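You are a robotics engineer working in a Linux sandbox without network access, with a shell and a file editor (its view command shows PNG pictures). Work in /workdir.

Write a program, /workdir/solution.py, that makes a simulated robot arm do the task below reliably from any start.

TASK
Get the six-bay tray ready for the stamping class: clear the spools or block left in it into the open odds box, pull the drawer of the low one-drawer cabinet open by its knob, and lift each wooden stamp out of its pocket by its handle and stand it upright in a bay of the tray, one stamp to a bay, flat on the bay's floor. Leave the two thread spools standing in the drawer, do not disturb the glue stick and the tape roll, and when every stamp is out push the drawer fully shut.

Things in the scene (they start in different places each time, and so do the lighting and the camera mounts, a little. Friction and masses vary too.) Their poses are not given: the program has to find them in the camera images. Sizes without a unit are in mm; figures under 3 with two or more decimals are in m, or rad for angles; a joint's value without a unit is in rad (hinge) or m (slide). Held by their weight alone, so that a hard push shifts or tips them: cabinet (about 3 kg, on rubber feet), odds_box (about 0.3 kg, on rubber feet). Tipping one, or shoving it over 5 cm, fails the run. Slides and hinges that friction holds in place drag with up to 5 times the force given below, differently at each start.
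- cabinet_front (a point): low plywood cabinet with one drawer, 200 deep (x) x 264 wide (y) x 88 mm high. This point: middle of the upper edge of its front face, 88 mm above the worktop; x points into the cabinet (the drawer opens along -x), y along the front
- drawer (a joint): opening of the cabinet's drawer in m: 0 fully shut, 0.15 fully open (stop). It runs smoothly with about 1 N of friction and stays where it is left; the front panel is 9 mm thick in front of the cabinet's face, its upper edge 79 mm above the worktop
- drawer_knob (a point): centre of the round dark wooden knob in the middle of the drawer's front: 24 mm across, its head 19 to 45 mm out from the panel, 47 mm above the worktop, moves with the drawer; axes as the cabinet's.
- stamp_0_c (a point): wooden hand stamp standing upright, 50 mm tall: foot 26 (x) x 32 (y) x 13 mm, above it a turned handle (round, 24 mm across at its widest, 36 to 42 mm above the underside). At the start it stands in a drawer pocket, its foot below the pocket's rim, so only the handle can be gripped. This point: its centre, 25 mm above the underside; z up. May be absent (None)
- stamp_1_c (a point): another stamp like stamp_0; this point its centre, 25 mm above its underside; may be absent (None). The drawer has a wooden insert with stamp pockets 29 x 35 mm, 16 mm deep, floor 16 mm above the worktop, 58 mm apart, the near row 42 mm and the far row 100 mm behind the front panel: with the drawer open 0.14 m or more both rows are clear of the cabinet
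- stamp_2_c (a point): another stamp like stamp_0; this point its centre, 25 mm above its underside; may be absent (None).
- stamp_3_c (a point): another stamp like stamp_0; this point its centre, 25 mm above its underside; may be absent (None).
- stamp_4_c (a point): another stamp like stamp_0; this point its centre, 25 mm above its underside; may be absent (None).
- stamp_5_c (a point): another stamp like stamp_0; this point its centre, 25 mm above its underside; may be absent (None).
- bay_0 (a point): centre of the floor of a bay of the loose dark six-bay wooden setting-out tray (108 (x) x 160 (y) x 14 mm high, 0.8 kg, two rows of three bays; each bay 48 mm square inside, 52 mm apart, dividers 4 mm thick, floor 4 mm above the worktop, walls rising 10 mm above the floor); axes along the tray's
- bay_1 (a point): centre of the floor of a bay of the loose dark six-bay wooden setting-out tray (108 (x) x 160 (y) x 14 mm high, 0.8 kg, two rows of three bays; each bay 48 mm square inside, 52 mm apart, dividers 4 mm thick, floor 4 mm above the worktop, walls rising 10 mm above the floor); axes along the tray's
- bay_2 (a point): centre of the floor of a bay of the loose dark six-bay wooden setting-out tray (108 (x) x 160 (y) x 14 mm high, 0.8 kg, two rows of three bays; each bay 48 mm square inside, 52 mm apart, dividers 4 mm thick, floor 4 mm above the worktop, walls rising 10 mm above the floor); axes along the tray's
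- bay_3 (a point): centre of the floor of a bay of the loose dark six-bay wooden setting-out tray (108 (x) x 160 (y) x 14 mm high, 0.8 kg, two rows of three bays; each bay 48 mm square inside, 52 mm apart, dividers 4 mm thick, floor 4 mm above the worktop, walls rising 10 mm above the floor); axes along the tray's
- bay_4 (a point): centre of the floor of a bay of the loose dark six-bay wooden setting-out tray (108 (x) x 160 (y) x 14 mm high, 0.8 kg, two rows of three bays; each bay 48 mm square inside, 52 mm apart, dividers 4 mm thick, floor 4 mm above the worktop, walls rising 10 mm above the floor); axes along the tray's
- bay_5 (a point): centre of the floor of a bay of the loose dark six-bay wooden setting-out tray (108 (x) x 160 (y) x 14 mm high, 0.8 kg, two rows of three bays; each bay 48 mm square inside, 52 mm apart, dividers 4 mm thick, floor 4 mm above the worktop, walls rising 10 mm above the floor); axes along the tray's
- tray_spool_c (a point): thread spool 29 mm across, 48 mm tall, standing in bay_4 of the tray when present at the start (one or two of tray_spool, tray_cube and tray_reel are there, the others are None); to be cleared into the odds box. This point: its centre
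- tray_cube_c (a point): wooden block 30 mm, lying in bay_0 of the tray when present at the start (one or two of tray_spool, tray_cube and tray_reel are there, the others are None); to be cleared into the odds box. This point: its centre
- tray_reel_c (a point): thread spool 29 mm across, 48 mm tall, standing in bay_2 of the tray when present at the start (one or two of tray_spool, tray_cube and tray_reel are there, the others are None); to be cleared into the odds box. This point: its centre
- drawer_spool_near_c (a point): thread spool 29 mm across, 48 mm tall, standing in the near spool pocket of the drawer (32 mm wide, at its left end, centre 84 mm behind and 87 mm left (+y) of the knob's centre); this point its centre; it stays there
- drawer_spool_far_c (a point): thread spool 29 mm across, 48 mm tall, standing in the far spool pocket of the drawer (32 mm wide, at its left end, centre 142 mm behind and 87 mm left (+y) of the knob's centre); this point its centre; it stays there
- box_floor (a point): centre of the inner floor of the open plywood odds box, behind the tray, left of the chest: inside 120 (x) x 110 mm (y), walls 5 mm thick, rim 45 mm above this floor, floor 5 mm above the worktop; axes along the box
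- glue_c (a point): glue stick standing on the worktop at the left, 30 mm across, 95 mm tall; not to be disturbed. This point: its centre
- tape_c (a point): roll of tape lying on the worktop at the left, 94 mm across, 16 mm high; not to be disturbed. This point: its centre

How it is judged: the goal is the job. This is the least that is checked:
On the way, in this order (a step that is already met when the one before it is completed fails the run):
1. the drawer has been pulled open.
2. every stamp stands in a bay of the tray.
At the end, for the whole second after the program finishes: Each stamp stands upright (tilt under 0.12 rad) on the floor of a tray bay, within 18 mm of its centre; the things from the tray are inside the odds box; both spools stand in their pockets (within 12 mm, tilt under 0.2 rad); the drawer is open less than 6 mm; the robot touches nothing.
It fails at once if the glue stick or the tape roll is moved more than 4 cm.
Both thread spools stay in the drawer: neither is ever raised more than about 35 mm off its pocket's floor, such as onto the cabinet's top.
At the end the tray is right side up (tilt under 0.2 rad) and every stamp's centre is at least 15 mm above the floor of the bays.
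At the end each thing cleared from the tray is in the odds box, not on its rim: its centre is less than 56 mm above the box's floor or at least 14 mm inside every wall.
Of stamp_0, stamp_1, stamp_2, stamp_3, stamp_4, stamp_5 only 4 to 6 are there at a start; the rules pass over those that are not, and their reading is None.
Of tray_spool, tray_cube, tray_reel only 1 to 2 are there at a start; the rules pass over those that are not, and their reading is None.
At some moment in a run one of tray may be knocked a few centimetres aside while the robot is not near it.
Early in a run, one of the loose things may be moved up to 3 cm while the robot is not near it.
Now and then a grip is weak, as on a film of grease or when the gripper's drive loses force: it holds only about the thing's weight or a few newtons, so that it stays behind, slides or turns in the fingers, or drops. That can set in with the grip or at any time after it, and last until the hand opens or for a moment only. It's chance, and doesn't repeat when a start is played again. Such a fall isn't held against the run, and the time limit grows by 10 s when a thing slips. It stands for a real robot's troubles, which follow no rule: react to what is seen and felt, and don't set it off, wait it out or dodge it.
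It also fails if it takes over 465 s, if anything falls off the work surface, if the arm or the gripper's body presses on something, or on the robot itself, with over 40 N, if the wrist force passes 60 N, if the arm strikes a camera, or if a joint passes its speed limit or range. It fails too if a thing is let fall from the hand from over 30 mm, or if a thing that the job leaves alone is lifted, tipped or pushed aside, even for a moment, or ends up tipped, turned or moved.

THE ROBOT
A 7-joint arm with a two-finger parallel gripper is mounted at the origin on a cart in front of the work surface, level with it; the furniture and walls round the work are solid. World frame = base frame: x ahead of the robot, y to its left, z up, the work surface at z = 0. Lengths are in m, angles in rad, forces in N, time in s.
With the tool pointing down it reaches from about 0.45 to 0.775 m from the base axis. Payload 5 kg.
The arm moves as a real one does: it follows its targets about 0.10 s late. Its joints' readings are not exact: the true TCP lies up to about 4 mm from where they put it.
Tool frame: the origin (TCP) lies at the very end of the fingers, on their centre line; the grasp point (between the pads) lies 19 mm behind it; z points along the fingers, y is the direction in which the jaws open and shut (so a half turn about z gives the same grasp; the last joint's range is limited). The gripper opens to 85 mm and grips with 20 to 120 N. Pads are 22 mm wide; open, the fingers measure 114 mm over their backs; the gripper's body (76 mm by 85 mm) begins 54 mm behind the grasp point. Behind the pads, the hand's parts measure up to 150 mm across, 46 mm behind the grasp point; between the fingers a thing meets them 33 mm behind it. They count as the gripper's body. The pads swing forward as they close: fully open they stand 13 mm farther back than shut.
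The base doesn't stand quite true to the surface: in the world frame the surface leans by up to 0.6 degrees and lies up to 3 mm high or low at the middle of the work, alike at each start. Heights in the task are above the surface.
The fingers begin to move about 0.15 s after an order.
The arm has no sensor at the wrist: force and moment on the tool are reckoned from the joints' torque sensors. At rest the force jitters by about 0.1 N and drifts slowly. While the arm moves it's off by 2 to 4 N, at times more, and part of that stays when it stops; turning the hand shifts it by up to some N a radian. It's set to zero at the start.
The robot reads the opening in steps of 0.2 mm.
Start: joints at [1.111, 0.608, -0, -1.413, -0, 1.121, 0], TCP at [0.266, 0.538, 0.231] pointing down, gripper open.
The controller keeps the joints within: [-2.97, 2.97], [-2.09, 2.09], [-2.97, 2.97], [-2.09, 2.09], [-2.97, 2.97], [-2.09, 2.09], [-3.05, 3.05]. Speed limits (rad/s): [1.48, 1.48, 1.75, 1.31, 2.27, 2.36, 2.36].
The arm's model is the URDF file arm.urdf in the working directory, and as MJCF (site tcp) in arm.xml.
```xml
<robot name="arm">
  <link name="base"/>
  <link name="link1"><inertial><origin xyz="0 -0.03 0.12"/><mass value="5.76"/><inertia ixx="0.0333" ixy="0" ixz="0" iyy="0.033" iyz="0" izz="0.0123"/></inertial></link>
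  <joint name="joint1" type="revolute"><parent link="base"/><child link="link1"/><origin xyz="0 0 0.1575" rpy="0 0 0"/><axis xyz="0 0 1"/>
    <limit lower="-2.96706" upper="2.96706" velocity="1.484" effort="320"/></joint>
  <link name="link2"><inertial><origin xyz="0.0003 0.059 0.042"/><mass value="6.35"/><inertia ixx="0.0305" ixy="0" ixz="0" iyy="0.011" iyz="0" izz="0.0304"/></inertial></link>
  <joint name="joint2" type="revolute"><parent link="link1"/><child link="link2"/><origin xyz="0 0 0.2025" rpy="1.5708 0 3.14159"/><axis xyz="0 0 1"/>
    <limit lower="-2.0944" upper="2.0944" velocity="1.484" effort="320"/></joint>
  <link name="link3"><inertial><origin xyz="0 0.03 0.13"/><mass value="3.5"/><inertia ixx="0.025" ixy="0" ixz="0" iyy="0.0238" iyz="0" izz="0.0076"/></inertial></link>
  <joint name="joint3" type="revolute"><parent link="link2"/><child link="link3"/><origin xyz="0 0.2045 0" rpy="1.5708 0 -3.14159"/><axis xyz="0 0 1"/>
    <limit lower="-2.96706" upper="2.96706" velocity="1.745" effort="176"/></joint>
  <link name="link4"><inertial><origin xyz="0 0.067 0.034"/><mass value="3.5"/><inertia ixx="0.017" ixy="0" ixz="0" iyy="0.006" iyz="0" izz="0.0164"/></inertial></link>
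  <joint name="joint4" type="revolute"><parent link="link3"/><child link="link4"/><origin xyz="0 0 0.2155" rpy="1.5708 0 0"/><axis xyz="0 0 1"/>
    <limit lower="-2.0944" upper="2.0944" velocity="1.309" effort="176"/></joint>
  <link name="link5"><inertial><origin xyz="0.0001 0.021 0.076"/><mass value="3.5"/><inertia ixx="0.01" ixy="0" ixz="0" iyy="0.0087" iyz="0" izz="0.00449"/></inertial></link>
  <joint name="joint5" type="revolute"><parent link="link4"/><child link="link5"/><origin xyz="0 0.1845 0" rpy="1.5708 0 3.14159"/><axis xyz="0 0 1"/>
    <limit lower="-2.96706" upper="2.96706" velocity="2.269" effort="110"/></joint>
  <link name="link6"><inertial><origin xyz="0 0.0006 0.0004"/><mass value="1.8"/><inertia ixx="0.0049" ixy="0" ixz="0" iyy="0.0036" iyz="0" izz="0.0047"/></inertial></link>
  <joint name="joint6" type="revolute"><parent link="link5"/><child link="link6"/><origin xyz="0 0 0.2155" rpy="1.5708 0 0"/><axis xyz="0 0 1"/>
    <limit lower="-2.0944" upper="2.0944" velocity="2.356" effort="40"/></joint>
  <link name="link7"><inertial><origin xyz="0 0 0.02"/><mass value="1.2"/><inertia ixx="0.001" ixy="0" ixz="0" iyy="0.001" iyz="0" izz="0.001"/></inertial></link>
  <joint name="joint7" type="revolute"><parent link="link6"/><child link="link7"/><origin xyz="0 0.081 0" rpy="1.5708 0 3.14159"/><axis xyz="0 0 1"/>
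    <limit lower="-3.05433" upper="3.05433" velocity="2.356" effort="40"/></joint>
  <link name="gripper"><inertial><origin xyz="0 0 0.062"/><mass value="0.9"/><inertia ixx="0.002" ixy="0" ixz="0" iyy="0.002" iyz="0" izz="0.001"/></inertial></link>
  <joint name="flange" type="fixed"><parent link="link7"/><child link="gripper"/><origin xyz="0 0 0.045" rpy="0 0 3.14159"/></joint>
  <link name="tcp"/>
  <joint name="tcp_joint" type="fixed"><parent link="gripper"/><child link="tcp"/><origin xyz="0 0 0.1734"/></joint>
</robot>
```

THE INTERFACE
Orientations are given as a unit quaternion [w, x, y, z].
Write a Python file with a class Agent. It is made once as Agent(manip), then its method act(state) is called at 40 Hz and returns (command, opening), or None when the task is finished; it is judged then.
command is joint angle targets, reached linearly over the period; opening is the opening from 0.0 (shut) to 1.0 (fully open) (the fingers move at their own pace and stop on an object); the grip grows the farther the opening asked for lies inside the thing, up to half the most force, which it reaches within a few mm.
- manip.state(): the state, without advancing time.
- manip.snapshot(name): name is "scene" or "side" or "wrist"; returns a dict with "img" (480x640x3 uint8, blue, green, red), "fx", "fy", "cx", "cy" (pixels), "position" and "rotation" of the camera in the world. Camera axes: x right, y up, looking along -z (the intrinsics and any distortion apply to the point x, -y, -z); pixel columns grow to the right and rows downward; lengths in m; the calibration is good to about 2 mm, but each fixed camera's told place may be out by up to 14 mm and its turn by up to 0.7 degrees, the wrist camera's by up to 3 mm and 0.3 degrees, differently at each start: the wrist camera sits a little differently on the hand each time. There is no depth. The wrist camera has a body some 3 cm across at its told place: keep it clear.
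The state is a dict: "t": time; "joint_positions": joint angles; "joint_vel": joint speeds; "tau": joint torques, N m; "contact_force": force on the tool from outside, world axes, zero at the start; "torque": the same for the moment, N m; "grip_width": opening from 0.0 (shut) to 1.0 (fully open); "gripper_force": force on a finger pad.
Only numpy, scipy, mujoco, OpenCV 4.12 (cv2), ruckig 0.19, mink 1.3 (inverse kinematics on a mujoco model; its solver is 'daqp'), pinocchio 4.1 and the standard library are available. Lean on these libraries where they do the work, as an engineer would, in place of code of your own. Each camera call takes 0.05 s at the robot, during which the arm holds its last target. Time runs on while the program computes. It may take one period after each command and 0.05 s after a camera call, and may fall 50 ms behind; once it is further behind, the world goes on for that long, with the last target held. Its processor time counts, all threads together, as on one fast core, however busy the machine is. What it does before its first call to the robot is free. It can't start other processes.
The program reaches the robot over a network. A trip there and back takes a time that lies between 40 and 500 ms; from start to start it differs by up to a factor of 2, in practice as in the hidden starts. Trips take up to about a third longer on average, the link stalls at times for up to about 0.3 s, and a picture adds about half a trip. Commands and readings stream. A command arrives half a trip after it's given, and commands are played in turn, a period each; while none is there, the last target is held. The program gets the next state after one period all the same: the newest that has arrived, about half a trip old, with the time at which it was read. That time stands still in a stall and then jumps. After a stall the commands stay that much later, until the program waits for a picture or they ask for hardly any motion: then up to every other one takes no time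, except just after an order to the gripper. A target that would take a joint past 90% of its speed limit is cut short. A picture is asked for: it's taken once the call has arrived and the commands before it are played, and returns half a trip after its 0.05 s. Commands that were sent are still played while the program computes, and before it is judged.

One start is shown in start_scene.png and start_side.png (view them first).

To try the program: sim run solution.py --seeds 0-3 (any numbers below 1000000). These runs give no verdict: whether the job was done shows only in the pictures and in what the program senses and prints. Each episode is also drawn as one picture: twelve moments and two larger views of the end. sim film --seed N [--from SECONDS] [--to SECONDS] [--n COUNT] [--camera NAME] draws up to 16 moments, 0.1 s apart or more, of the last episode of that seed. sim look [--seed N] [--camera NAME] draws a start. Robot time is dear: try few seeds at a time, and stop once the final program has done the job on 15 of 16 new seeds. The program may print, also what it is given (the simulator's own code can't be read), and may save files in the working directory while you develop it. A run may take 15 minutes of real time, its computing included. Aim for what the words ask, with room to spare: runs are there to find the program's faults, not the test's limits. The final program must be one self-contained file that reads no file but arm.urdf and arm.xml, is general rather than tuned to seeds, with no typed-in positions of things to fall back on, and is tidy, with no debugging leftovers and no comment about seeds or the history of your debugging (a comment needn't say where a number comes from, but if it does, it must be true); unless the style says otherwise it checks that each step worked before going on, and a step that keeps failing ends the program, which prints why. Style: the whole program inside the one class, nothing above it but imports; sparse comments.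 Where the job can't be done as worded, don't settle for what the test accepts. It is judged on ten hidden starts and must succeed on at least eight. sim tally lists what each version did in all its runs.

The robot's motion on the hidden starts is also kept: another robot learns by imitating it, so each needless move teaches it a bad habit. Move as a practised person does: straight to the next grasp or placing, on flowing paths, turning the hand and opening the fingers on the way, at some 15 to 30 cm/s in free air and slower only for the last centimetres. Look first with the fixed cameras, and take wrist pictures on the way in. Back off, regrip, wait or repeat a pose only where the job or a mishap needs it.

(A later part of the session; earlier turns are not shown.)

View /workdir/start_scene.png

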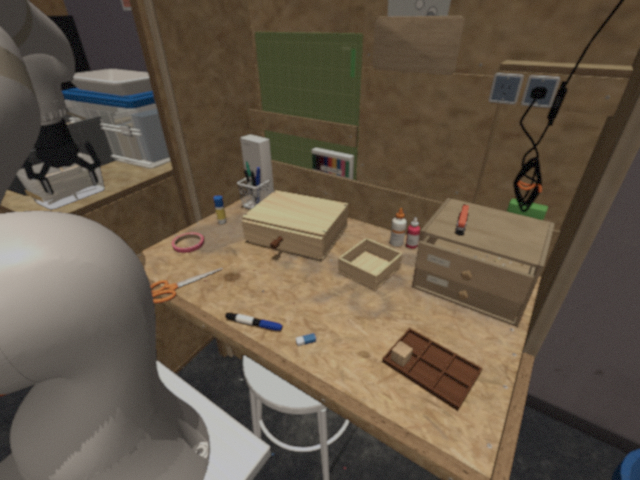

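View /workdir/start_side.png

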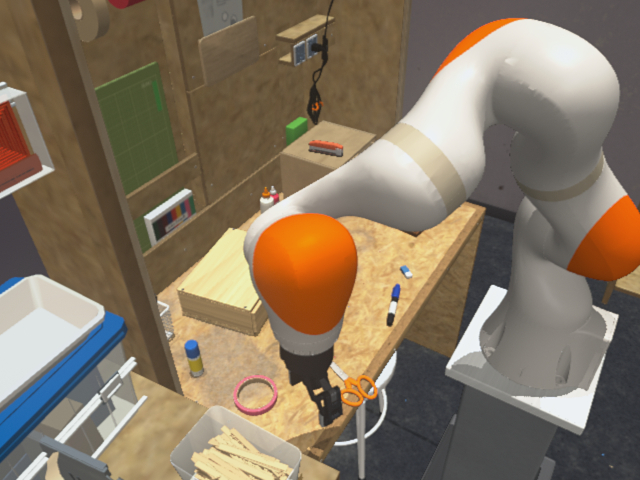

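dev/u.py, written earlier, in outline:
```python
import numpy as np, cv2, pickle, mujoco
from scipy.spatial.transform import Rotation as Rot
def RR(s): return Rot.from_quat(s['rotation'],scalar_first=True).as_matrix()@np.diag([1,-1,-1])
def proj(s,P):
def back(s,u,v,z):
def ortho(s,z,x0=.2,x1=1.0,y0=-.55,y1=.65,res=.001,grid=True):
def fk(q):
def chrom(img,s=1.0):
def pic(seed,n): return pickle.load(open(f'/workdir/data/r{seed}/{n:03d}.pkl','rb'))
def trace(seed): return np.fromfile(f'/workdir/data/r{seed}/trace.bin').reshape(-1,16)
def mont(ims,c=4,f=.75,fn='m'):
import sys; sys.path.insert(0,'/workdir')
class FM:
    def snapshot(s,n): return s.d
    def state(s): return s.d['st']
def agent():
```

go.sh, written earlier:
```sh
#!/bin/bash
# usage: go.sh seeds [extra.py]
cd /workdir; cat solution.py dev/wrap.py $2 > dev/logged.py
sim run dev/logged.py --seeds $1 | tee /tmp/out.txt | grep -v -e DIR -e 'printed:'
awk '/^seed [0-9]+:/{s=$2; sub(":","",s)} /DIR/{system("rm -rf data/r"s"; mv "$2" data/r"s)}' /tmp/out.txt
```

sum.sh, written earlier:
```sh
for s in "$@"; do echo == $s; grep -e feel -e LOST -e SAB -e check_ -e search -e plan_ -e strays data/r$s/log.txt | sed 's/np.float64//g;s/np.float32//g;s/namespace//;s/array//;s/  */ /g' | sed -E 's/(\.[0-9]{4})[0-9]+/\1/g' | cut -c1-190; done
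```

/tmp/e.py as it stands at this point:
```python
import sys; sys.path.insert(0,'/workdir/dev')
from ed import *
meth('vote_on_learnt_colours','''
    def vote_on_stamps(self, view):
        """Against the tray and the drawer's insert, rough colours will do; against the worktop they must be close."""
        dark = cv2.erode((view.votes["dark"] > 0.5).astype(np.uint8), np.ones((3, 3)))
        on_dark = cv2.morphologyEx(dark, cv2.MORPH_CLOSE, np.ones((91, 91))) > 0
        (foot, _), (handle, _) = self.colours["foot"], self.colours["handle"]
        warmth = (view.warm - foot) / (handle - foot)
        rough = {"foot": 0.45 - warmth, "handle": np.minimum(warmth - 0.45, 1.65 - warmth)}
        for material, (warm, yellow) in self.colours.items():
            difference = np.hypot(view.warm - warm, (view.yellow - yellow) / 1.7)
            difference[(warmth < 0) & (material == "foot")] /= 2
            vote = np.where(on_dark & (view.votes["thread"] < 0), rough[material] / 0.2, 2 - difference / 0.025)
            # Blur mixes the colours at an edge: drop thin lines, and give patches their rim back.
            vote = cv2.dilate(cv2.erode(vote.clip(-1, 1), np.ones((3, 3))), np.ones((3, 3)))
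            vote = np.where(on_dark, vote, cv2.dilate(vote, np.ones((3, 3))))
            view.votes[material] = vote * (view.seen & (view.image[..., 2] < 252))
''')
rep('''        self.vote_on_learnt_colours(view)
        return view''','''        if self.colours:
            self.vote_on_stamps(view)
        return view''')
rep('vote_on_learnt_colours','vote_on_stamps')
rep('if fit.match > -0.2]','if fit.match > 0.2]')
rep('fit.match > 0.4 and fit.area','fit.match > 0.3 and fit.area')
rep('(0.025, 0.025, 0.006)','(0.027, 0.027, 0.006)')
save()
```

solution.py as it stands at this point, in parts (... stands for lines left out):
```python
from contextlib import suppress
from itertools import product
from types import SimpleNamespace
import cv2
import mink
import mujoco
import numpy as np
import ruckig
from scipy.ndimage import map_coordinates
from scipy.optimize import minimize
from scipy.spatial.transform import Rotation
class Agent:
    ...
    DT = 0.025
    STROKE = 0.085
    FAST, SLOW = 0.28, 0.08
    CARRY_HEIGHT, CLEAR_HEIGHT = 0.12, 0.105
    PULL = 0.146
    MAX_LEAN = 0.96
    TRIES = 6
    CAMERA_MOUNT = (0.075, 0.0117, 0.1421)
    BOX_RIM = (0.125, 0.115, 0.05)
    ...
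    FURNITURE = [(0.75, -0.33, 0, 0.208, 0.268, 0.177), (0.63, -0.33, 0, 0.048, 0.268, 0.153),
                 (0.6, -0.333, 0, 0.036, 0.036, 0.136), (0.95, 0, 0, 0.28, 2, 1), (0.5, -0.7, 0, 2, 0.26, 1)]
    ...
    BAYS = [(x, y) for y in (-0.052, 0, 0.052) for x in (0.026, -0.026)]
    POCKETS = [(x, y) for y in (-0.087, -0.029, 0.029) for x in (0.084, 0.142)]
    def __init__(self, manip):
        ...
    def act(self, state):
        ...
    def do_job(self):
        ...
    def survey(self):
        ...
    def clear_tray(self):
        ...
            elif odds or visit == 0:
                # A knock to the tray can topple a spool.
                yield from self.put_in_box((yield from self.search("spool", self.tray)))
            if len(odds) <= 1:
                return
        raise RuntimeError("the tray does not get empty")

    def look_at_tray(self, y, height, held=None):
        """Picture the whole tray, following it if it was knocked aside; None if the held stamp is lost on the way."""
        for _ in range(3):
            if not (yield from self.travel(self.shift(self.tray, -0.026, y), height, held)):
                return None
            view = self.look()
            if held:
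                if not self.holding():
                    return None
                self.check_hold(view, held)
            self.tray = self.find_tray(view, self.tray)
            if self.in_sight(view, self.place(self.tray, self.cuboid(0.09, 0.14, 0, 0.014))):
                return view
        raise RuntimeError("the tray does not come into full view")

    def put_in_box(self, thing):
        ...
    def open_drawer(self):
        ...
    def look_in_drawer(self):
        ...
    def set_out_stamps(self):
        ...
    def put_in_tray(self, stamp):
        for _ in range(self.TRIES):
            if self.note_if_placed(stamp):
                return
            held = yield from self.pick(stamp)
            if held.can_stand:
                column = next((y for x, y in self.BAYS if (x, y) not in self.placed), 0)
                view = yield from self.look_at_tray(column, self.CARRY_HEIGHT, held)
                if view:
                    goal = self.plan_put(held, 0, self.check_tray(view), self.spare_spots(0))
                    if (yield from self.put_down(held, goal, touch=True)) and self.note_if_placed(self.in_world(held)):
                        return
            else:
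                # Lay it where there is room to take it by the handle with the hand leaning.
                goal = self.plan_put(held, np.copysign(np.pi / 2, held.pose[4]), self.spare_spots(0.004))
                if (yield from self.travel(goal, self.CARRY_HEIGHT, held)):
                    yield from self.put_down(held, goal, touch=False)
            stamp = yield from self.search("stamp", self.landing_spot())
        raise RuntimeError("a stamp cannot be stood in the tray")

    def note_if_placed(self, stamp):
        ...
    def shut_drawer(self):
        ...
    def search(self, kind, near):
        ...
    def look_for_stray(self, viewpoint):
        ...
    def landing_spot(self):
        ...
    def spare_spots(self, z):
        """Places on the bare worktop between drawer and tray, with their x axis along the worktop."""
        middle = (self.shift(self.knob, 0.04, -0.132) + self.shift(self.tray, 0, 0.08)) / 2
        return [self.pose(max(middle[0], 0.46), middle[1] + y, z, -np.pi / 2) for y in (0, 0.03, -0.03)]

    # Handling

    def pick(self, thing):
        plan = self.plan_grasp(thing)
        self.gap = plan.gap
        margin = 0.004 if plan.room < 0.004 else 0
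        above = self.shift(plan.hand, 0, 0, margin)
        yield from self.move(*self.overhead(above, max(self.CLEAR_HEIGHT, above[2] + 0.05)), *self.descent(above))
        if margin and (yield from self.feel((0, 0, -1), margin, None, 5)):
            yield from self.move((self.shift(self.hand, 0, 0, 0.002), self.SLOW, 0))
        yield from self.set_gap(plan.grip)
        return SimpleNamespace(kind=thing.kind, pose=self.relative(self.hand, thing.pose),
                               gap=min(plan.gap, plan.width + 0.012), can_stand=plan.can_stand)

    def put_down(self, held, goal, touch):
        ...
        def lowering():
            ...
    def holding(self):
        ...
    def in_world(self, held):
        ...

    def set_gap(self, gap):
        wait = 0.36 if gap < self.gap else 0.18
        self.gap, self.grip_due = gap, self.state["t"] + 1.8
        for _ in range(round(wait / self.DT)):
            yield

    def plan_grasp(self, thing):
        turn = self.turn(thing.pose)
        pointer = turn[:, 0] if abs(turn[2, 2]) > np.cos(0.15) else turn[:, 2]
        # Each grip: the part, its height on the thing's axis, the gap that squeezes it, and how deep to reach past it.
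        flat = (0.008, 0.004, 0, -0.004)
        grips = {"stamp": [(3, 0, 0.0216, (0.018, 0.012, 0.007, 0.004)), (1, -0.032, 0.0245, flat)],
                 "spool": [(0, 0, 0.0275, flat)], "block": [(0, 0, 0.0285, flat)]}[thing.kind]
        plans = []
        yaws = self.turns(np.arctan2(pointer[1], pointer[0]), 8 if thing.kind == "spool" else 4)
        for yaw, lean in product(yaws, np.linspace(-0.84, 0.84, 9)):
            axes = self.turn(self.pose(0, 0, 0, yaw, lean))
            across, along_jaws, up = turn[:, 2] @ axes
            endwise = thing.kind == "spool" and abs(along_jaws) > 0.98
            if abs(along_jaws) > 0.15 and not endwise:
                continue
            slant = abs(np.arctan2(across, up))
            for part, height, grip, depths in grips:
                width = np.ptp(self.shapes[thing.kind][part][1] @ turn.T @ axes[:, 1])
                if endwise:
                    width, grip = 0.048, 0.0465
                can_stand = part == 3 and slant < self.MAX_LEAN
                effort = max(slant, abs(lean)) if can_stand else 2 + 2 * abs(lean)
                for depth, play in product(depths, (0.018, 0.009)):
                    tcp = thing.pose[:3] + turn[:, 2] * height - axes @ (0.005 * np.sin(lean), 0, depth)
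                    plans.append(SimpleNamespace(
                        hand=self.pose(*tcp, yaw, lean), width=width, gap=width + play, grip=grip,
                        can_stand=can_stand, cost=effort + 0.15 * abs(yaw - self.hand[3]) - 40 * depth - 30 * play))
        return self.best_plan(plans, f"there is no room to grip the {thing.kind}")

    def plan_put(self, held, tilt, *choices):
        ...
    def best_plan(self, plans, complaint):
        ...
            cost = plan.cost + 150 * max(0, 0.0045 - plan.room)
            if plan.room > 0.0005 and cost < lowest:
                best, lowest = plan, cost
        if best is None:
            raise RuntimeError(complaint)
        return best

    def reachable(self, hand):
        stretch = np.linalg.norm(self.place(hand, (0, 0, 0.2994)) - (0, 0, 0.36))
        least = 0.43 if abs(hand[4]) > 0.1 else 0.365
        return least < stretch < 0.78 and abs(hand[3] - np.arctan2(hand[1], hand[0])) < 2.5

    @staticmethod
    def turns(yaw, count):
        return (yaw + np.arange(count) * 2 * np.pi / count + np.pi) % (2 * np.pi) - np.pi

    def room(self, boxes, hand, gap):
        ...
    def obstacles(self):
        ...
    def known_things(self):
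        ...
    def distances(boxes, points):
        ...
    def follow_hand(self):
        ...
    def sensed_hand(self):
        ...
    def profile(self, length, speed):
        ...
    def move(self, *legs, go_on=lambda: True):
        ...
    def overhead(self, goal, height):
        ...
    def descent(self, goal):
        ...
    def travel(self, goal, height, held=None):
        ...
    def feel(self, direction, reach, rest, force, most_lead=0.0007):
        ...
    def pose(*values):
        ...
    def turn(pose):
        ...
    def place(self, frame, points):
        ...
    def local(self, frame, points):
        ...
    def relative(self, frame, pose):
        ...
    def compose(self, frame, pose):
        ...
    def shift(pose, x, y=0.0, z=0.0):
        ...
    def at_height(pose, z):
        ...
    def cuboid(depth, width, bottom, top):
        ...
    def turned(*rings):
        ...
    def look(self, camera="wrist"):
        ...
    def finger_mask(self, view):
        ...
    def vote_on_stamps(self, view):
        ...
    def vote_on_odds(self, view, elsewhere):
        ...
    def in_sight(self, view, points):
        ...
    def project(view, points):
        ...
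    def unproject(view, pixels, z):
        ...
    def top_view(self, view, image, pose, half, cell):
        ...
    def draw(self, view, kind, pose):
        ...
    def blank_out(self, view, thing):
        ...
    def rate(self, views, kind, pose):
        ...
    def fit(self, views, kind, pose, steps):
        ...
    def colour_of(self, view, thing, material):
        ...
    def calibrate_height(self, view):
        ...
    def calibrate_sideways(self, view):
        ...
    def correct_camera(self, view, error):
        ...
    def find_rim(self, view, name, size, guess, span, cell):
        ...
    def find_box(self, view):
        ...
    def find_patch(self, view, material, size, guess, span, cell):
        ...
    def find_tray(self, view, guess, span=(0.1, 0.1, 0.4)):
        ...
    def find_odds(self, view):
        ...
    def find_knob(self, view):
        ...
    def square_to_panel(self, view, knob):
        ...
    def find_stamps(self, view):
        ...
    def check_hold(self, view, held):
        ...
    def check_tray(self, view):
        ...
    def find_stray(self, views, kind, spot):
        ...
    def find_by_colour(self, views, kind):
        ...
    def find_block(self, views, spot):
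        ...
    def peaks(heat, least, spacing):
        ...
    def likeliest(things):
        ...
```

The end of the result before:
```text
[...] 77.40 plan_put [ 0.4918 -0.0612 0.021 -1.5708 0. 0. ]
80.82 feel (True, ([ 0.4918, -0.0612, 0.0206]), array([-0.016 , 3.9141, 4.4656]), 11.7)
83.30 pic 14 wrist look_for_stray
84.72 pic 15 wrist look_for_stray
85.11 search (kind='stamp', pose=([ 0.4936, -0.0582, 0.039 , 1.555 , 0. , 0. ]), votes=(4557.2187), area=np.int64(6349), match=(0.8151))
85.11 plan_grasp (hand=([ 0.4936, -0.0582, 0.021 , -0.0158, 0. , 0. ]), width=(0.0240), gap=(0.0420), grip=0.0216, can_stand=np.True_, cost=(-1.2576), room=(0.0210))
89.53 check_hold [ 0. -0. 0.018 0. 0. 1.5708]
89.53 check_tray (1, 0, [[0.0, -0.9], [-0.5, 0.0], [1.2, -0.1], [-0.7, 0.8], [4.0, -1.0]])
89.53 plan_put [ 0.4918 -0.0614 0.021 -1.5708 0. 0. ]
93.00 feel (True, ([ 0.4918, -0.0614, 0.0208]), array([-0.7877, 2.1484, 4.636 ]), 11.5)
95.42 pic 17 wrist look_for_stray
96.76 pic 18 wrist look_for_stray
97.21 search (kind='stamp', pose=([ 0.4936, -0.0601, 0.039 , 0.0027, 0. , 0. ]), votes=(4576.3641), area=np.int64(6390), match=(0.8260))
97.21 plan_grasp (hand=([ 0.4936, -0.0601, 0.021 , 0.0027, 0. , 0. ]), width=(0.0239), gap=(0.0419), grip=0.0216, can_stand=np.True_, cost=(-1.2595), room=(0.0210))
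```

```bash
cd /workdir && for d in data/r*/; do f=$d/log.txt; [ -f $f ] && echo $d $(grep -m1 'fit tray' $f | grep -o '\[.*\]') $(grep 'fit tray' $f | tail -1| grep -o '\[.*\]') $(grep -m1 square_to $f| grep -o '\[.*\]'); done | sed 's/ 0\. / /g;s/ 0\. / /g;s/  */ /g'
```

```bash
cd /workdir && cp solution.py dev/v18.py && python - <<'E'
s=open('solution.py').read()
def rep(a,b):
    global s
    assert s.count(a)==1,a
    s=s.replace(a,b)
rep("""    def look_at_tray(self, y, height, held=None):""","""    def look_at_tray(self, y, height, held=None, lean=0.0):""")
rep("""            if not (yield from self.travel(self.shift(self.tray, -0.026, y), height, held)):
""","""            viewpoint = self.compose(self.tray, self.pose(height * np.tan(lean) - 0.026, y, 0, 0, lean))
            if not (yield from self.travel(viewpoint, height, held)):
""")
rep("""            held = yield from self.pick(stamp)
            if held.can_stand:
                column = next((y for x, y in self.BAYS if (x, y) not in self.placed), 0)
                view = yield from self.look_at_tray(column, self.CARRY_HEIGHT, held)
""","""            bay = next((bay for bay in self.BAYS if bay not in self.placed), (0, 0))
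            lean = self.lean_for(bay)
            held = yield from self.pick(stamp, lean)
            if held.can_stand:
                view = yield from self.look_at_tray(bay[1], self.CARRY_HEIGHT, held, lean)
""")
rep("""    def pick(self, thing):
        plan = self.plan_grasp(thing)
""","""    def pick(self, thing, lean=0.0):
        plan = self.plan_grasp(thing, lean)
""")
rep("""    def plan_grasp(self, thing):
""",'''    def lean_for(self, bay):
        """How far the hand must lean back to stand a stamp in a bay that lies close to the chest."""
        def cost(lean):
            hand = self.compose(self.tray, self.pose(bay[0] - 0.018 * lean, bay[1], 0.025, 0, lean))
            return 150 * max(0, 0.0045 - self.room(np.array(self.FURNITURE), hand, 0.036)) - lean

        return min((0, -0.21, -0.42), key=cost)

    def plan_grasp(self, thing, wanted_lean):
''')
rep("""            slant = abs(np.arctan2(across, up))
""","""            slant = np.arctan2(-across, up)
""")
rep("""part == 3 and slant < self.MAX_LEAN
                effort = max(slant, abs(lean)) if can_stand else 2 + 2 * abs(lean)
""","""part == 3 and abs(slant) < self.MAX_LEAN
                effort = max(abs(slant - wanted_lean), abs(lean - wanted_lean)) if can_stand else 2 + 2 * abs(lean)
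''""".replace("''",""))
open('solution.py','w').write(s)
E
cat > dev/mc.py <<'E'
import sys,time,os; sys.path.insert(0,'/workdir/dev'); os.chdir('/workdir')
from u import *
from types import SimpleNamespace as S
from multiprocessing import Pool
def one(seed):
    rng=np.random.default_rng(seed); U=rng.uniform
    A=agent(); F=np.array(A.FURNITURE)
    A.tray=A.pose(U(.40,.475),U(-.32,-.24),0,U(-.33,.33)); a=U(0,6.28); kn=U(.03,.06)*np.array([np.cos(a),np.sin(a)]); when=rng.integers(0,6)
    A.knob_shut=A.pose(U(.55,.63),U(.15,.24),.047,U(-.12,.12)); A.knob=A.shift(A.knob_shut,-.146); A.box=A.pose(.65,-.105)
    A.waiting=[S(kind='stamp',pose=A.shift(A.knob,x,y,.008)) for x,y in A.POCKETS]
    A.hand=A.at_height(A.shift(A.knob,.075,-.035),.12); out=[]; rm=[1]; err=[0,0]
    A.arm.update(np.array([.3,.6,0,-1.4,0,1.1,0]))
    for _ in range(200): A.follow_hand()
    def run(g):
        for i,_ in enumerate(g):
            q=A.follow_hand()
            if i%4==0:
                A.state={'joint_positions':q}; h=A.sensed_hand(); rm[0]=min(rm[0],A.room(F,h,A.gap)); err[0]=max(err[0],np.linalg.norm((h-A.hand)[:3]))
        A.state={'joint_positions':A.arm.q}
        return np.linalg.norm(Rot.from_matrix(fk(A.arm.q)[1].T@(A.turn(A.hand)*(1,-1,-1))).as_rotvec())
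    try:
      for k in range(6):
        st=A.waiting.pop(0)
        for tr in range(3):
            bay=next(b for b in A.BAYS if b not in A.placed); lean=A.lean_for(bay)
            pl=A.plan_grasp(st,lean); A.gap=pl.gap
            e=run(A.move(*A.overhead(pl.hand,.105),*A.descent(pl.hand))); A.gap=pl.grip
            held=S(kind='stamp',pose=A.relative(A.hand,st.pose),gap=min(pl.gap,pl.width+.012),can_stand=pl.can_stand)
            vp=lambda:A.compose(A.tray,A.pose(.12*np.tan(lean)-.026,bay[1],0,0,lean))
            run(A.travel(vp(),.12))
            if k==when and tr==0: A.tray[:2]+=kn; run(A.travel(vp(),.12))
            fl=[A.shift(A.tray,*b,.004) for b in A.BAYS if b not in A.placed]
            g=A.plan_put(held,0,fl,A.spare_spots(0)); e2=run(A.move(*A.overhead(g,A.hand[2]),*A.descent(g)))
            ok=A.note_if_placed(A.in_world(held)); err[1]=max(err[1],e,e2)
            if lean or abs(pl.hand[3])>.5 or abs(g[3])>.5 or not ok: out.append('%d:w%.1f g(%.1f,%.1f,z%.0f) p%.1f%s'%(k,lean,pl.hand[3],pl.hand[4],pl.hand[2]*1000,g[3],'' if ok else ' SPARE'))
            if ok: break
        else: out.append('FAIL'); break
    except RuntimeError as e: out.append('FAIL '+str(e))
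    return A.tray[[0,1,3]],rm[0],err,out
if __name__=='__main__':
    R=Pool(4).map(one,range(int(sys.argv[1])))
    for t,r,e,o in sorted(R,key=lambda r:r[0][0]):
        if o or r<.003 or e[0]>.002 or e[1]>.02: print(t.round(3),'%.4f'%r,np.round(e,3),' | '.join(o))
    print('fails',sum(any('FAIL' in x for x in r[3]) for r in R),'of',len(R))
E
time python dev/mc.py 200
```

```text
data/r0/
data/r1/ [ 0.4379 -0.3072 -0.0942 ] [ 0.4117 -0.348 -0.0873 ] [0.5916 0.2172 0.047 0.172 ]
data/r10/ [ 0.4553 -0.3307 0.2518 ] [ 0.465 -0.3016 -0.005 0.2466 ]
data/r100/ [ 0.481 -0.2921 0.3034 ] [ 0.508 -0.2912 0.3066 ] [ 0.6109 0.2177 0.047 -0.06 ]
data/r11/ [ 0.419 -0.26 -0.3068 ] [ 0.417 -0.2276 -0.004 -0.3152 ]
data/r12/ [ 0.4405 -0.3275 -0.3094 ] [ 0.4592 -0.305 -0.3284 ] [ 0.5714 0.2441 0.047 -0.026 ]
data/r13/ [ 0.427 -0.2537 -0.4147 ] [ 0.4298 -0.2593 -0.4171 ] [ 0.6137 0.2326 0.047 -0.002 ]
data/r14/ [ 0.4509 -0.2818 0.1276 ] [ 0.4693 -0.3433 0.1534 ] [0.6131 0.1668 0.047 0.146 ]
data/r15/ [ 0.4419 -0.342 -0.1549 ] [ 0.3876 -0.3503 -0.1185 ] [ 0.6017 0.2377 0.047 -0.058 ]
data/r16/ [ 0.4512 -0.3388 0.262 ] [ 0.4536 -0.3519 0.2651 ] [0.5928 0.1911 0.047 0.02 ]
data/r17/ [ 0.4439 -0.3002 0.0898 ] [ 0.4038 -0.3567 0.0676 ] [0.6123 0.1659 0.047 0.022 ]
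data/r18/ [ 0.4659 -0.2974 0.0444 ] [ 0.4661 -0.2987 -0.0021 0.0395 ]
data/r19/ [ 0.4263 -0.2702 0.0222 ] [ 0.4818 -0.2523 0.0052 ] [ 0.5836 0.2458 0.047 -0.056 ]
data/r2/ [ 0.4372 -0.2695 -0.3385 ] [ 0.4875 -0.305 -0.3875 ] [ 0.5719 0.1883 0.047 -0.046 ]
data/r20/ [ 0.4495 -0.3496 0.3781 ] [ 0.4443 -0.3468 0.3712 ] [0.5728 0.1879 0.047 0.058 ]
data/r21/ [ 0.4669 -0.252 -0.3188 ] [ 0.4182 -0.3073 -0.3065 ] [ 0.6068 0.2162 0.047 -0.044 ]
data/r22/ [ 0.4251 -0.248 0.2513 ] [ 0.4477 -0.2551 0.2574 ] [0.5806 0.1595 0.047 0.098 ]
data/r23/ [ 0.4484 -0.2643 -0.2438 ] [ 0.4081 -0.2701 -0.2213 ] [ 0.6016 0.2186 0.047 -0.04 ]
data/r3/ [ 0.4266 -0.3039 -0.2723 ] [ 0.3886 -0.3142 -0.2836 ] [0.5602 0.1658 0.047 0.08 ]
data/r6/ [ 0.4805 -0.2782 -0.1339 ] [ 0.4718 -0.2506 -0.1493 ] [0.5902 0.1826 0.047 0.028 ]
data/r7/ [ 0.428 -0.2606 0.1954 ] [ 0.3874 -0.2501 0.2418 ] [ 0.5975 0.2377 0.047 -0.008 ]
data/r8/ [ 0.4785 -0.3142 -0.1357 ] [ 0.4873 -0.2786 -0.1209 ] [0.5782 0.2262 0.047 0.128 ]
```

```text
[ 0.347 -0.274 -0.024] 0.0636 [0.    0.074] 
[ 0.372 -0.259  0.26 ] 0.0485 [0.    0.055] 
[ 0.375 -0.202  0.188] 0.0692 [0.001 0.133] 
[ 0.384 -0.24   0.012] 0.0410 [0.    0.034] 
[ 0.39  -0.229 -0.081] 0.0579 [0.    0.022] 
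[ 0.397 -0.225  0.214] 0.0531 [0.    0.037] 
[ 0.397 -0.205  0.058] 0.0853 [0.    0.048] 
[ 0.4   -0.205  0.028] 0.0598 [0.    0.035] 
[ 0.407 -0.194  0.211] 0.0722 [0.    0.049] 
[ 0.474 -0.269 -0.281] 0.0292 [0. 0.] 4:w-0.2 g(-0.1,-0.2,z38) p-0.3
[ 0.479 -0.274 -0.117] 0.0316 [0. 0.] 4:w-0.2 g(0.1,-0.2,z38) p-0.1
[ 0.481 -0.233 -0.145] 0.0312 [0. 0.] 5:w-0.2 g(-0.0,-0.2,z38) p-0.1
[ 0.482 -0.237 -0.28 ] 0.0235 [0. 0.] 5:w-0.2 g(-0.0,-0.2,z38) p-0.3
[ 0.484 -0.248 -0.236] 0.0233 [0. 0.] 5:w-0.2 g(0.1,-0.2,z38) p-0.2
[ 0.486 -0.283  0.008] 0.0033 [0. 0.] 2:w-0.2 g(-0.0,-0.2,z38) p0.0
[ 0.489 -0.253  0.153] 0.0164 [0. 0.] 2:w-0.2 g(-0.0,-0.2,z38) p0.2
[ 0.49  -0.236 -0.245] 0.0186 [0. 0.] 4:w-0.2 g(0.1,-0.2,z38) p-0.2
[ 0.492 -0.235 -0.187] 0.0198 [0. 0.] 2:w-0.2 g(0.0,-0.2,z38) p-0.2 | 4:w-0.2 g(0.0,-0.2,z38) p-0.2
[ 0.492 -0.294 -0.132] 0.0207 [0. 0.] 1:w-0.2 g(-0.0,-0.2,z38) p-0.1 | 2:w-0.2 g(-0.0,-0.2,z38) p-0.1 | 4:w-0.2 g(-0.0,-0.2,z38) p-0.1
[ 0.493 -0.272  0.013] 0.0253 [0. 0.] 2:w-0.2 g(-0.1,-0.2,z38) p0.0 | 4:w-0.2 g(-0.1,-0.2,z38) p0.0
[ 0.494 -0.329  0.134] 0.0041 [0. 0.] 2:w-0.2 g(-0.0,-0.2,z38) p0.1
[ 0.495 -0.278  0.04 ] 0.0251 [0. 0.] 2:w-0.2 g(-0.1,-0.2,z38) p0.0 | 4:w-0.2 g(-0.1,-0.2,z38) p0.0
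[ 0.496 -0.26   0.032] 0.0239 [0. 0.] 2:w-0.2 g(-0.0,-0.2,z38) p0.0 | 4:w-0.2 g(-0.0,-0.2,z38) p0.0
[ 0.497 -0.308 -0.247] 0.0132 [0. 0.] 2:w-0.2 g(-0.0,-0.2,z38) p-0.2 | 4:w-0.2 g(-0.0,-0.2,z38) p-0.2
[ 0.498 -0.239 -0.324] 0.0110 [0. 0.] 5:w-0.2 g(-0.1,-0.2,z38) p-0.3
[ 0.499 -0.267  0.217] 0.0088 [0. 0.] 1:w-0.2 g(-0.0,-0.2,z38) p0.2 | 2:w-0.2 g(-0.0,-0.2,z38) p0.2
[ 0.502 -0.286 -0.177] 0.0126 [0. 0.] 4:w-0.2 g(-0.1,-0.2,z38) p-0.2
[ 0.502 -0.293 -0.303] 0.0095 [0. 0.] 4:w-0.2 g(0.0,-0.2,z38) p-0.3
[ 0.502 -0.246  0.292] 0.0107 [0. 0.] 1:w-0.2 g(0.0,-0.2,z38) p0.3 | 2:w-0.2 g(0.0,-0.2,z38) p0.3
[ 0.503 -0.224 -0.023] 0.0155 [0. 0.] 3:w-0.2 g(0.0,-0.2,z38) p-0.0
[ 0.504 -0.22   0.211] 0.0096 [0. 0.] 2:w-0.2 g(0.0,-0.2,z38) p0.2
[ 0.513 -0.256  0.314] 0.0093 [0. 0.] 2:w-0.2 g(0.1,-0.2,z38) p0.3
[ 0.517 -0.257 -0.186] 0.0006 [0. 0.] 5:w0.0 g(0.1,0.0,z37) p0.6
fails 0 of 200

real	0m58.282s
user	3m34.794s
sys	0m0.455s
```

```bash
cd /workdir && python - <<'E'
s=open('solution.py').read()
def rep(a,b):
    global s
    assert s.count(a)==1,a
    s=s.replace(a,b)
rep("""must lean back to stand a stamp in a bay that lies close to the chest.""","""must lean to stand a stamp in a bay that lies close to the chest or the robot's base.""")
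rep("""            return 150 * max(0, 0.0045 - self.room(np.array(self.FURNITURE), hand, 0.036)) - lean

        return min((0, -0.21, -0.42), key=cost)
""","""            room = self.room(np.array(self.FURNITURE), hand, 0.036)
            return abs(lean) + 150 * max(0, 0.006 - room) + 20 * max(0, 0.41 - self.stretch(hand))

        return min((0.21, 0, -0.21, -0.42), key=cost)
""")
rep("""    def reachable(self, hand):
        stretch = np.linalg.norm(self.place(hand, (0, 0, 0.2994)) - (0, 0, 0.36))
        least = 0.43 if abs(hand[4]) > 0.1 else 0.365
        return least < stretch < 0.78""",'''    def stretch(self, hand):
        """The distance from the shoulder to the wrist."""
        return np.linalg.norm(self.place(hand, (0, 0, 0.2994)) - (0, 0, 0.36))

    def reachable(self, hand):
        least = 0.365 if -0.1 < hand[4] < 0.25 else 0.43
        return least < self.stretch(hand) < 0.78''')
open('solution.py','w').write(s)
s=open('dev/mc.py').read()
rep("U(.40,.475),U(-.32,-.24),0,U(-.33,.33)); a=U(0,6.28); kn=U(.03,.06)","U(.415,.485),U(-.355,-.245),0,U(-.42,.42)); a=U(-1,1)+(A.tray[0]<.45)*2.6; kn=U(.03,.075)")
rep("U(-.12,.12)","U(-.07,.18)")
open('dev/mc.py','w').write(s)
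E
time python dev/mc.py 200 | awk '/SPARE|FAIL|fails|w0.2|p[-]?[123]/ || NR<12'
```

```text
[ 0.351 -0.284  0.319] 0.0466 [0. 0.] 5:w0.2 g(-0.0,0.2,z38) p0.3
[ 0.359 -0.281  0.206] 0.0914 [0.    0.047] 
[ 0.36  -0.265 -0.031] 0.0503 [0. 0.] 5:w0.2 g(-0.0,0.2,z38) p-0.0
[ 0.362 -0.256  0.283] 0.0462 [0. 0.] 5:w0.2 g(0.1,0.2,z38) p0.3
[ 0.365 -0.247 -0.216] 0.0617 [0.    0.049] 
[ 0.369 -0.249 -0.152] 0.1029 [0.    0.044] 
[ 0.37  -0.268  0.158] 0.0366 [0.    0.038] 
[ 0.376 -0.206  0.239] 0.0465 [0.    0.013] 5:w0.2 g(0.0,0.2,z38) p0.2
[ 0.378 -0.241  0.146] 0.0292 [0. 0.] 5:w0.2 g(0.1,0.2,z38) p0.1
[ 0.384 -0.233  0.005] 0.0893 [0.    0.043] 
[ 0.384 -0.234 -0.105] 0.0532 [0.    0.027] 
[ 0.386 -0.215  0.036] 0.0447 [0. 0.] 5:w0.2 g(0.2,0.2,z38) p0.0
[ 0.396 -0.2    0.268] 0.0821 [0. 0.] 5:w0.2 g(0.0,0.2,z38) p0.3
[ 0.529 -0.266 -0.359] 0.0099 [0. 0.] 4:w-0.2 g(0.0,-0.2,z38) p-0.4 | 5:w0.0 g(0.0,0.0,z37) p-1.9
[ 0.531 -0.345 -0.318] 0.0028 [0.001 0.   ] 2:w-0.4 g(0.0,-0.2,z38) p-0.3 | 3:w-0.4 g(0.0,-0.4,z39) p-0.3 | 4:w-0.4 g(0.0,-0.2,z38) p0.5 | 5:w-0.4 g(0.0,-0.4,z39) p-1.6 SPARE | 5:w-0.4 g(0.0,-0.4,z39) p-1.6 SPARE | 5:w-0.4 g(0.0,-0.4,z39) p-1.6 SPARE | FAIL
[ 0.536 -0.229 -0.314] 0.0061 [0.001 0.   ] 2:w-0.2 g(0.0,-0.2,z38) p-0.3 | 3:w-0.2 g(0.0,-0.2,z38) p-0.3 | 4:w-0.4 g(0.0,-0.4,z39) p-0.3 | 5:w-0.4 g(0.0,-0.4,z39) p-1.6 SPARE | 5:w-0.4 g(0.0,-0.4,z39) p-1.6 SPARE | 5:w-0.4 g(0.0,-0.4,z39) p-1.6 SPARE | FAIL
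[ 0.538 -0.336 -0.063] 0.0004 [0.001 0.   ] 2:w-0.4 g(-0.0,-0.4,z39) p-0.1 | 3:w-0.4 g(-0.0,-0.4,z39) p-0.1 | 4:w-0.4 g(-0.0,-0.4,z39) p-0.1 | 5:w-0.4 g(-0.0,-0.4,z39) p-1.6 SPARE | 5:w-0.4 g(-0.0,-0.4,z39) p-1.6 SPARE | 5:w-0.4 g(-0.0,-0.4,z39) p-1.6 SPARE | FAIL
[ 0.539 -0.279 -0.335] 0.0077 [0.001 0.   ] 2:w0.0 g(-0.0,0.0,z37) p1.2 | 3:w-0.4 g(-0.0,-0.4,z39) p-0.3 | 4:w-0.4 g(-0.0,-0.4,z39) p-0.3 | 5:w-0.4 g(-0.0,-0.4,z39) p-1.6 SPARE | 5:w-0.4 g(-0.0,-0.4,z39) p-1.6 SPARE | 5:w-0.4 g(-0.0,-0.4,z39) p-1.6 SPARE | FAIL
[ 0.54  -0.29  -0.117] 0.0095 [0.001 0.   ] 2:w-0.2 g(0.1,-0.2,z38) p-0.1 | 3:w-0.4 g(0.1,-0.4,z39) p-0.1 | 4:w-0.4 g(0.1,-0.4,z39) p-0.1 | 5:w-0.4 g(0.1,-0.4,z39) p-1.6 SPARE | 5:w-0.4 g(0.1,-0.4,z39) p-1.6 SPARE | 5:w-0.4 g(0.1,-0.4,z39) p-1.6 SPARE | FAIL
[ 0.54  -0.322 -0.117] 0.0076 [0. 0.] 2:w0.0 g(-0.0,0.0,z37) p1.5 | 3:w-0.4 g(-0.0,-0.4,z39) p-0.1 | 4:w-0.4 g(-0.0,-0.4,z39) p-0.1 | 5:w-0.4 g(-0.0,-0.4,z39) p-1.6 SPARE | 5:w-0.4 g(-0.0,-0.4,z39) p-1.6 SPARE | 5:w-0.4 g(-0.0,-0.4,z39) p-1.6 SPARE | FAIL
[ 0.543 -0.303 -0.034] 0.0055 [0. 0.] 2:w-0.2 g(0.1,-0.2,z38) p-0.0 | 4:w-0.2 g(0.1,-0.2,z38) p-0.0 | 5:w0.0 g(0.1,0.0,z37) p1.5
[ 0.545 -0.257  0.08 ] 0.0020 [0.001 0.   ] 0:w-0.2 g(-0.0,-0.2,z38) p0.1 | 1:w0.0 g(-0.0,0.0,z37) p1.7 | 2:w-0.2 g(1.5,0.0,z37) p0.1 | 3:w-0.2 g(-0.0,-0.2,z38) p0.1 | 4:w-0.4 g(-0.0,-0.4,z39) p0.1 | 5:w-0.2 g(-0.0,-0.2,z38) p0.1
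[ 0.545 -0.322 -0.365] 0.0088 [0. 0.] 4:w-0.2 g(-0.0,-0.2,z38) p-0.4 | 5:w0.0 g(-0.0,0.0,z37) p-1.6 SPARE | 5:w-0.2 g(-0.0,-0.2,z38) p-0.4
[ 0.548 -0.329 -0.191] 0.0087 [0. 0.] 4:w-0.2 g(0.1,-0.2,z38) p-0.2 | 5:w-0.4 g(0.1,-0.4,z39) p-1.6 SPARE | 5:w-0.4 g(0.1,-0.4,z39) p-1.6 SPARE | 5:w-0.4 g(0.1,-0.4,z39) p-1.6 SPARE | FAIL
[ 0.549 -0.262  0.112] 0.0057 [0. 0.] 0:w-0.2 g(0.0,-0.2,z38) p0.1 | 5:w0.0 g(0.0,0.0,z37) p1.7
[ 0.557 -0.356 -0.317] 0.0174 [0.001 0.   ] 1:w0.0 g(0.0,0.0,z37) p1.3 | 2:w-0.4 g(1.6,-0.4,z45) p-0.3 | 3:w-0.4 g(0.0,-0.4,z39) p-0.3 | 4:w-0.4 g(0.0,-0.4,z39) p-1.6 SPARE | 4:w-0.4 g(-1.6,-0.4,z45) p-1.6 SPARE | 4:w-0.4 g(-1.6,-0.4,z45) p-1.6 SPARE | FAIL
fails 8 of 200

real	0m51.505s
user	3m17.954s
sys	0m0.384s
```

```bash
cd /workdir && python - <<'E'
s=open('solution.py').read()
def rep(a,b):
    global s
    assert s.count(a)==1,a
    s=s.replace(a,b)
rep("""                    goal = self.plan_put(held, 0, self.check_tray(view), self.spare_spots(0))
""","""                    floors = self.check_tray(view)
                    off_centre = [self.shift(floor, -0.005) for floor in floors]
                    goal = self.plan_put(held, 0, floors, off_centre, self.spare_spots(0))
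""")
open('solution.py','w').write(s)
E
dev/go.sh 100; bash dev/sum.sh 100
```

View /workdir/pics/film_58_103.png

```text
seed 100: ran (90.67 s, 1.25 s of it while the program computed)
  peaks (forces smoothed over 0.04 s; joint_speed as a share of its limit): {'wrist_N': 25.69, 'joint_speed': 0.74}
    Done: 2 in the odds box, 6 stamps in the tray, drawer shut.
seed 100 drawn, picture: /workdir/pics/film_60_100.png
1 run
== 100
4.53 plan_grasp (hand=([ 0.4911, -0.2873, 0.02 , 0.3059, 0. , 0. ]), width=(0.0290), gap=(0.047), grip=0.0275, can_stand=False, cost=(1.1403), room=(0.006))
8.47 plan_put [ 0.6723 -0.1059 0.023 -0.08 0. 0. ]
12.35 plan_grasp (hand=([ 0.4259, -0.2553, 0.019 , 0.2357, 0. , 0. ]), width=(0.0300), gap=(0.048), grip=0.0285, can_stand=False, cost=(1.4705), room=(0.0049))
16.25 plan_put [ 0.6279 -0.1024 0.022 -0.08 0. 0. ]
24.44 plan_grasp (hand=([ 0.5445, 0.1333, 0.037 , -0.06 , 0. , 0. ]), width=(0.0240), gap=(0.042), grip=0.0216, can_stand=np.True_, cost=(-1.2599), room=(0.0050))
29.05 check_hold [ 0. 0. 0.018 0. 0. -0. ]
30.04 check_hold [ 0. 0. 0.018 0. 0. -0. ]
30.04 check_tray (6, 0, [])
30.04 plan_put [ 0.4995 -0.3481 0.025 0.3073 0. 0. ]
31.48 feel (True, ([ 0.4995, -0.3481, 0.025 ]), array([-0.0707, 0.7539, 5.8263]), 11.8)
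31.67 plan_grasp (hand=([ 0.6123, 0.1287, 0.0394, -0.06 , -0.42 , 0. ]), width=(0.0240), gap=(0.0420), grip=0.0216, can_stand=np.True_, cost=(-1.2049), room=(0.0029))
37.31 feel (False, ([0.6123, 0.1287, 0.0394]), array([0.1062, 0.0518, 1.3803]), 0.0)
41.01 check_hold [-0.0021 0. 0.018 0. 0.42 -0. ]
41.01 check_tray (5, 0, [[1.6, -0.8]])
41.01 plan_put [ 0.5557 -0.331 0.0274 0.3073 -0.42 0. ]
43.48 feel (True, ([ 0.5557, -0.331 , 0.0266]), array([-1.3859, -1.6036, 5.1905]), 11.8)
43.59 plan_grasp (hand=([ 0.5529, 0.1916, 0.0376, -0.06 , -0.21 , 0. ]), width=(0.024), gap=(0.0419), grip=0.0216, can_stand=np.True_, cost=(-1.2048), room=(0.0033))
49.41 feel (False, ([0.5529, 0.1916, 0.0377]), array([-1.9618, -1.2614, 4.006 ]), 0.0)
52.87 check_hold [-0.0011 -0. 0.018 0. 0.21 -0. ]
52.87 check_tray (4, 0, [[1.0, -1.3], [-0.3, -2.6]])
52.87 plan_put [ 0.536 -0.2831 0.0257 0.3083 -0.21 0. ]
54.81 feel (True, ([ 0.536 , -0.2831, 0.0257]), array([-2.6497, -3.0003, 27.0181]), 12.3)
54.98 plan_grasp (hand=([ 0.6072, 0.1885, 0.037 , -0.06 , 0. , 0. ]), width=(0.0240), gap=(0.042), grip=0.0216, can_stand=np.True_, cost=(-1.2047), room=(0.0050))
61.57 check_hold [-0. 0. 0.018 0. -0. -0. ]
61.57 check_tray (3, 0, [[0.5, -1.1], [-1.1, -2.7], [-1.0, -2.7]])
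61.57 plan_put [ 0.4825 -0.2996 0.025 0.3062 0. 0. ]
62.98 feel (True, ([ 0.4825, -0.2996, 0.025 ]), array([-1.4589, 0.1982, 4.3518]), 11.8)
63.17 plan_grasp (hand=([ 0.5522, 0.2508, 0.037 , -0.06 , 0. , 0. ]), width=(0.0240), gap=(0.042), grip=0.0216, can_stand=np.True_, cost=(-1.2050), room=(0.0050))
69.93 check_hold [ 0. -0. 0.018 0. 0. 0. ]
69.93 check_tray (2, 0, [[0.6, -1.6], [-1.2, -3.5], [-1.0, -3.3], [-2.3, -1.3]])
69.93 plan_put [ 0.5157 -0.2349 0.025 0.3081 -0. 0. ]
71.67 feel (True, ([ 0.5157, -0.2349, 0.0248]), array([-0.1945, -0.9389, 4.4316]), 11.7)
71.88 plan_grasp (hand=([ 0.6109, 0.2471, 0.037 , -0.06 , 0. , 0. ]), width=(0.0240), gap=(0.042), grip=0.0216, can_stand=np.True_, cost=(-1.2047), room=(0.0050))
78.61 check_hold [ 0. -0. 0.018 0. -0. -0. ]
78.61 check_tray (1, 0, [[0.7, -1.5], [-1.0, -3.3], [-0.9, -3.3], [-2.4, -1.1], [-1.9, -1.5]])
78.61 plan_put [ 0.4663 -0.2506 0.025 0.3064 0. 0. ]
80.06 feel (True, ([ 0.4663, -0.2506, 0.025 ]), array([0.1471, 0.4743, 5.2914]), 11.8)
81.46 check_tray (0, 0, [[0.9, -1.8], [-0.8, -3.3], [-0.8, -3.3], [-2.4, -1.3], [-1.8, -1.3], [-3.5, -0.7]])
87.90 feel (True, ([0.5882, 0.2191, 0.032 ]), array([-8.7758, 1.6053, 4.316 ]), 4.0)
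```

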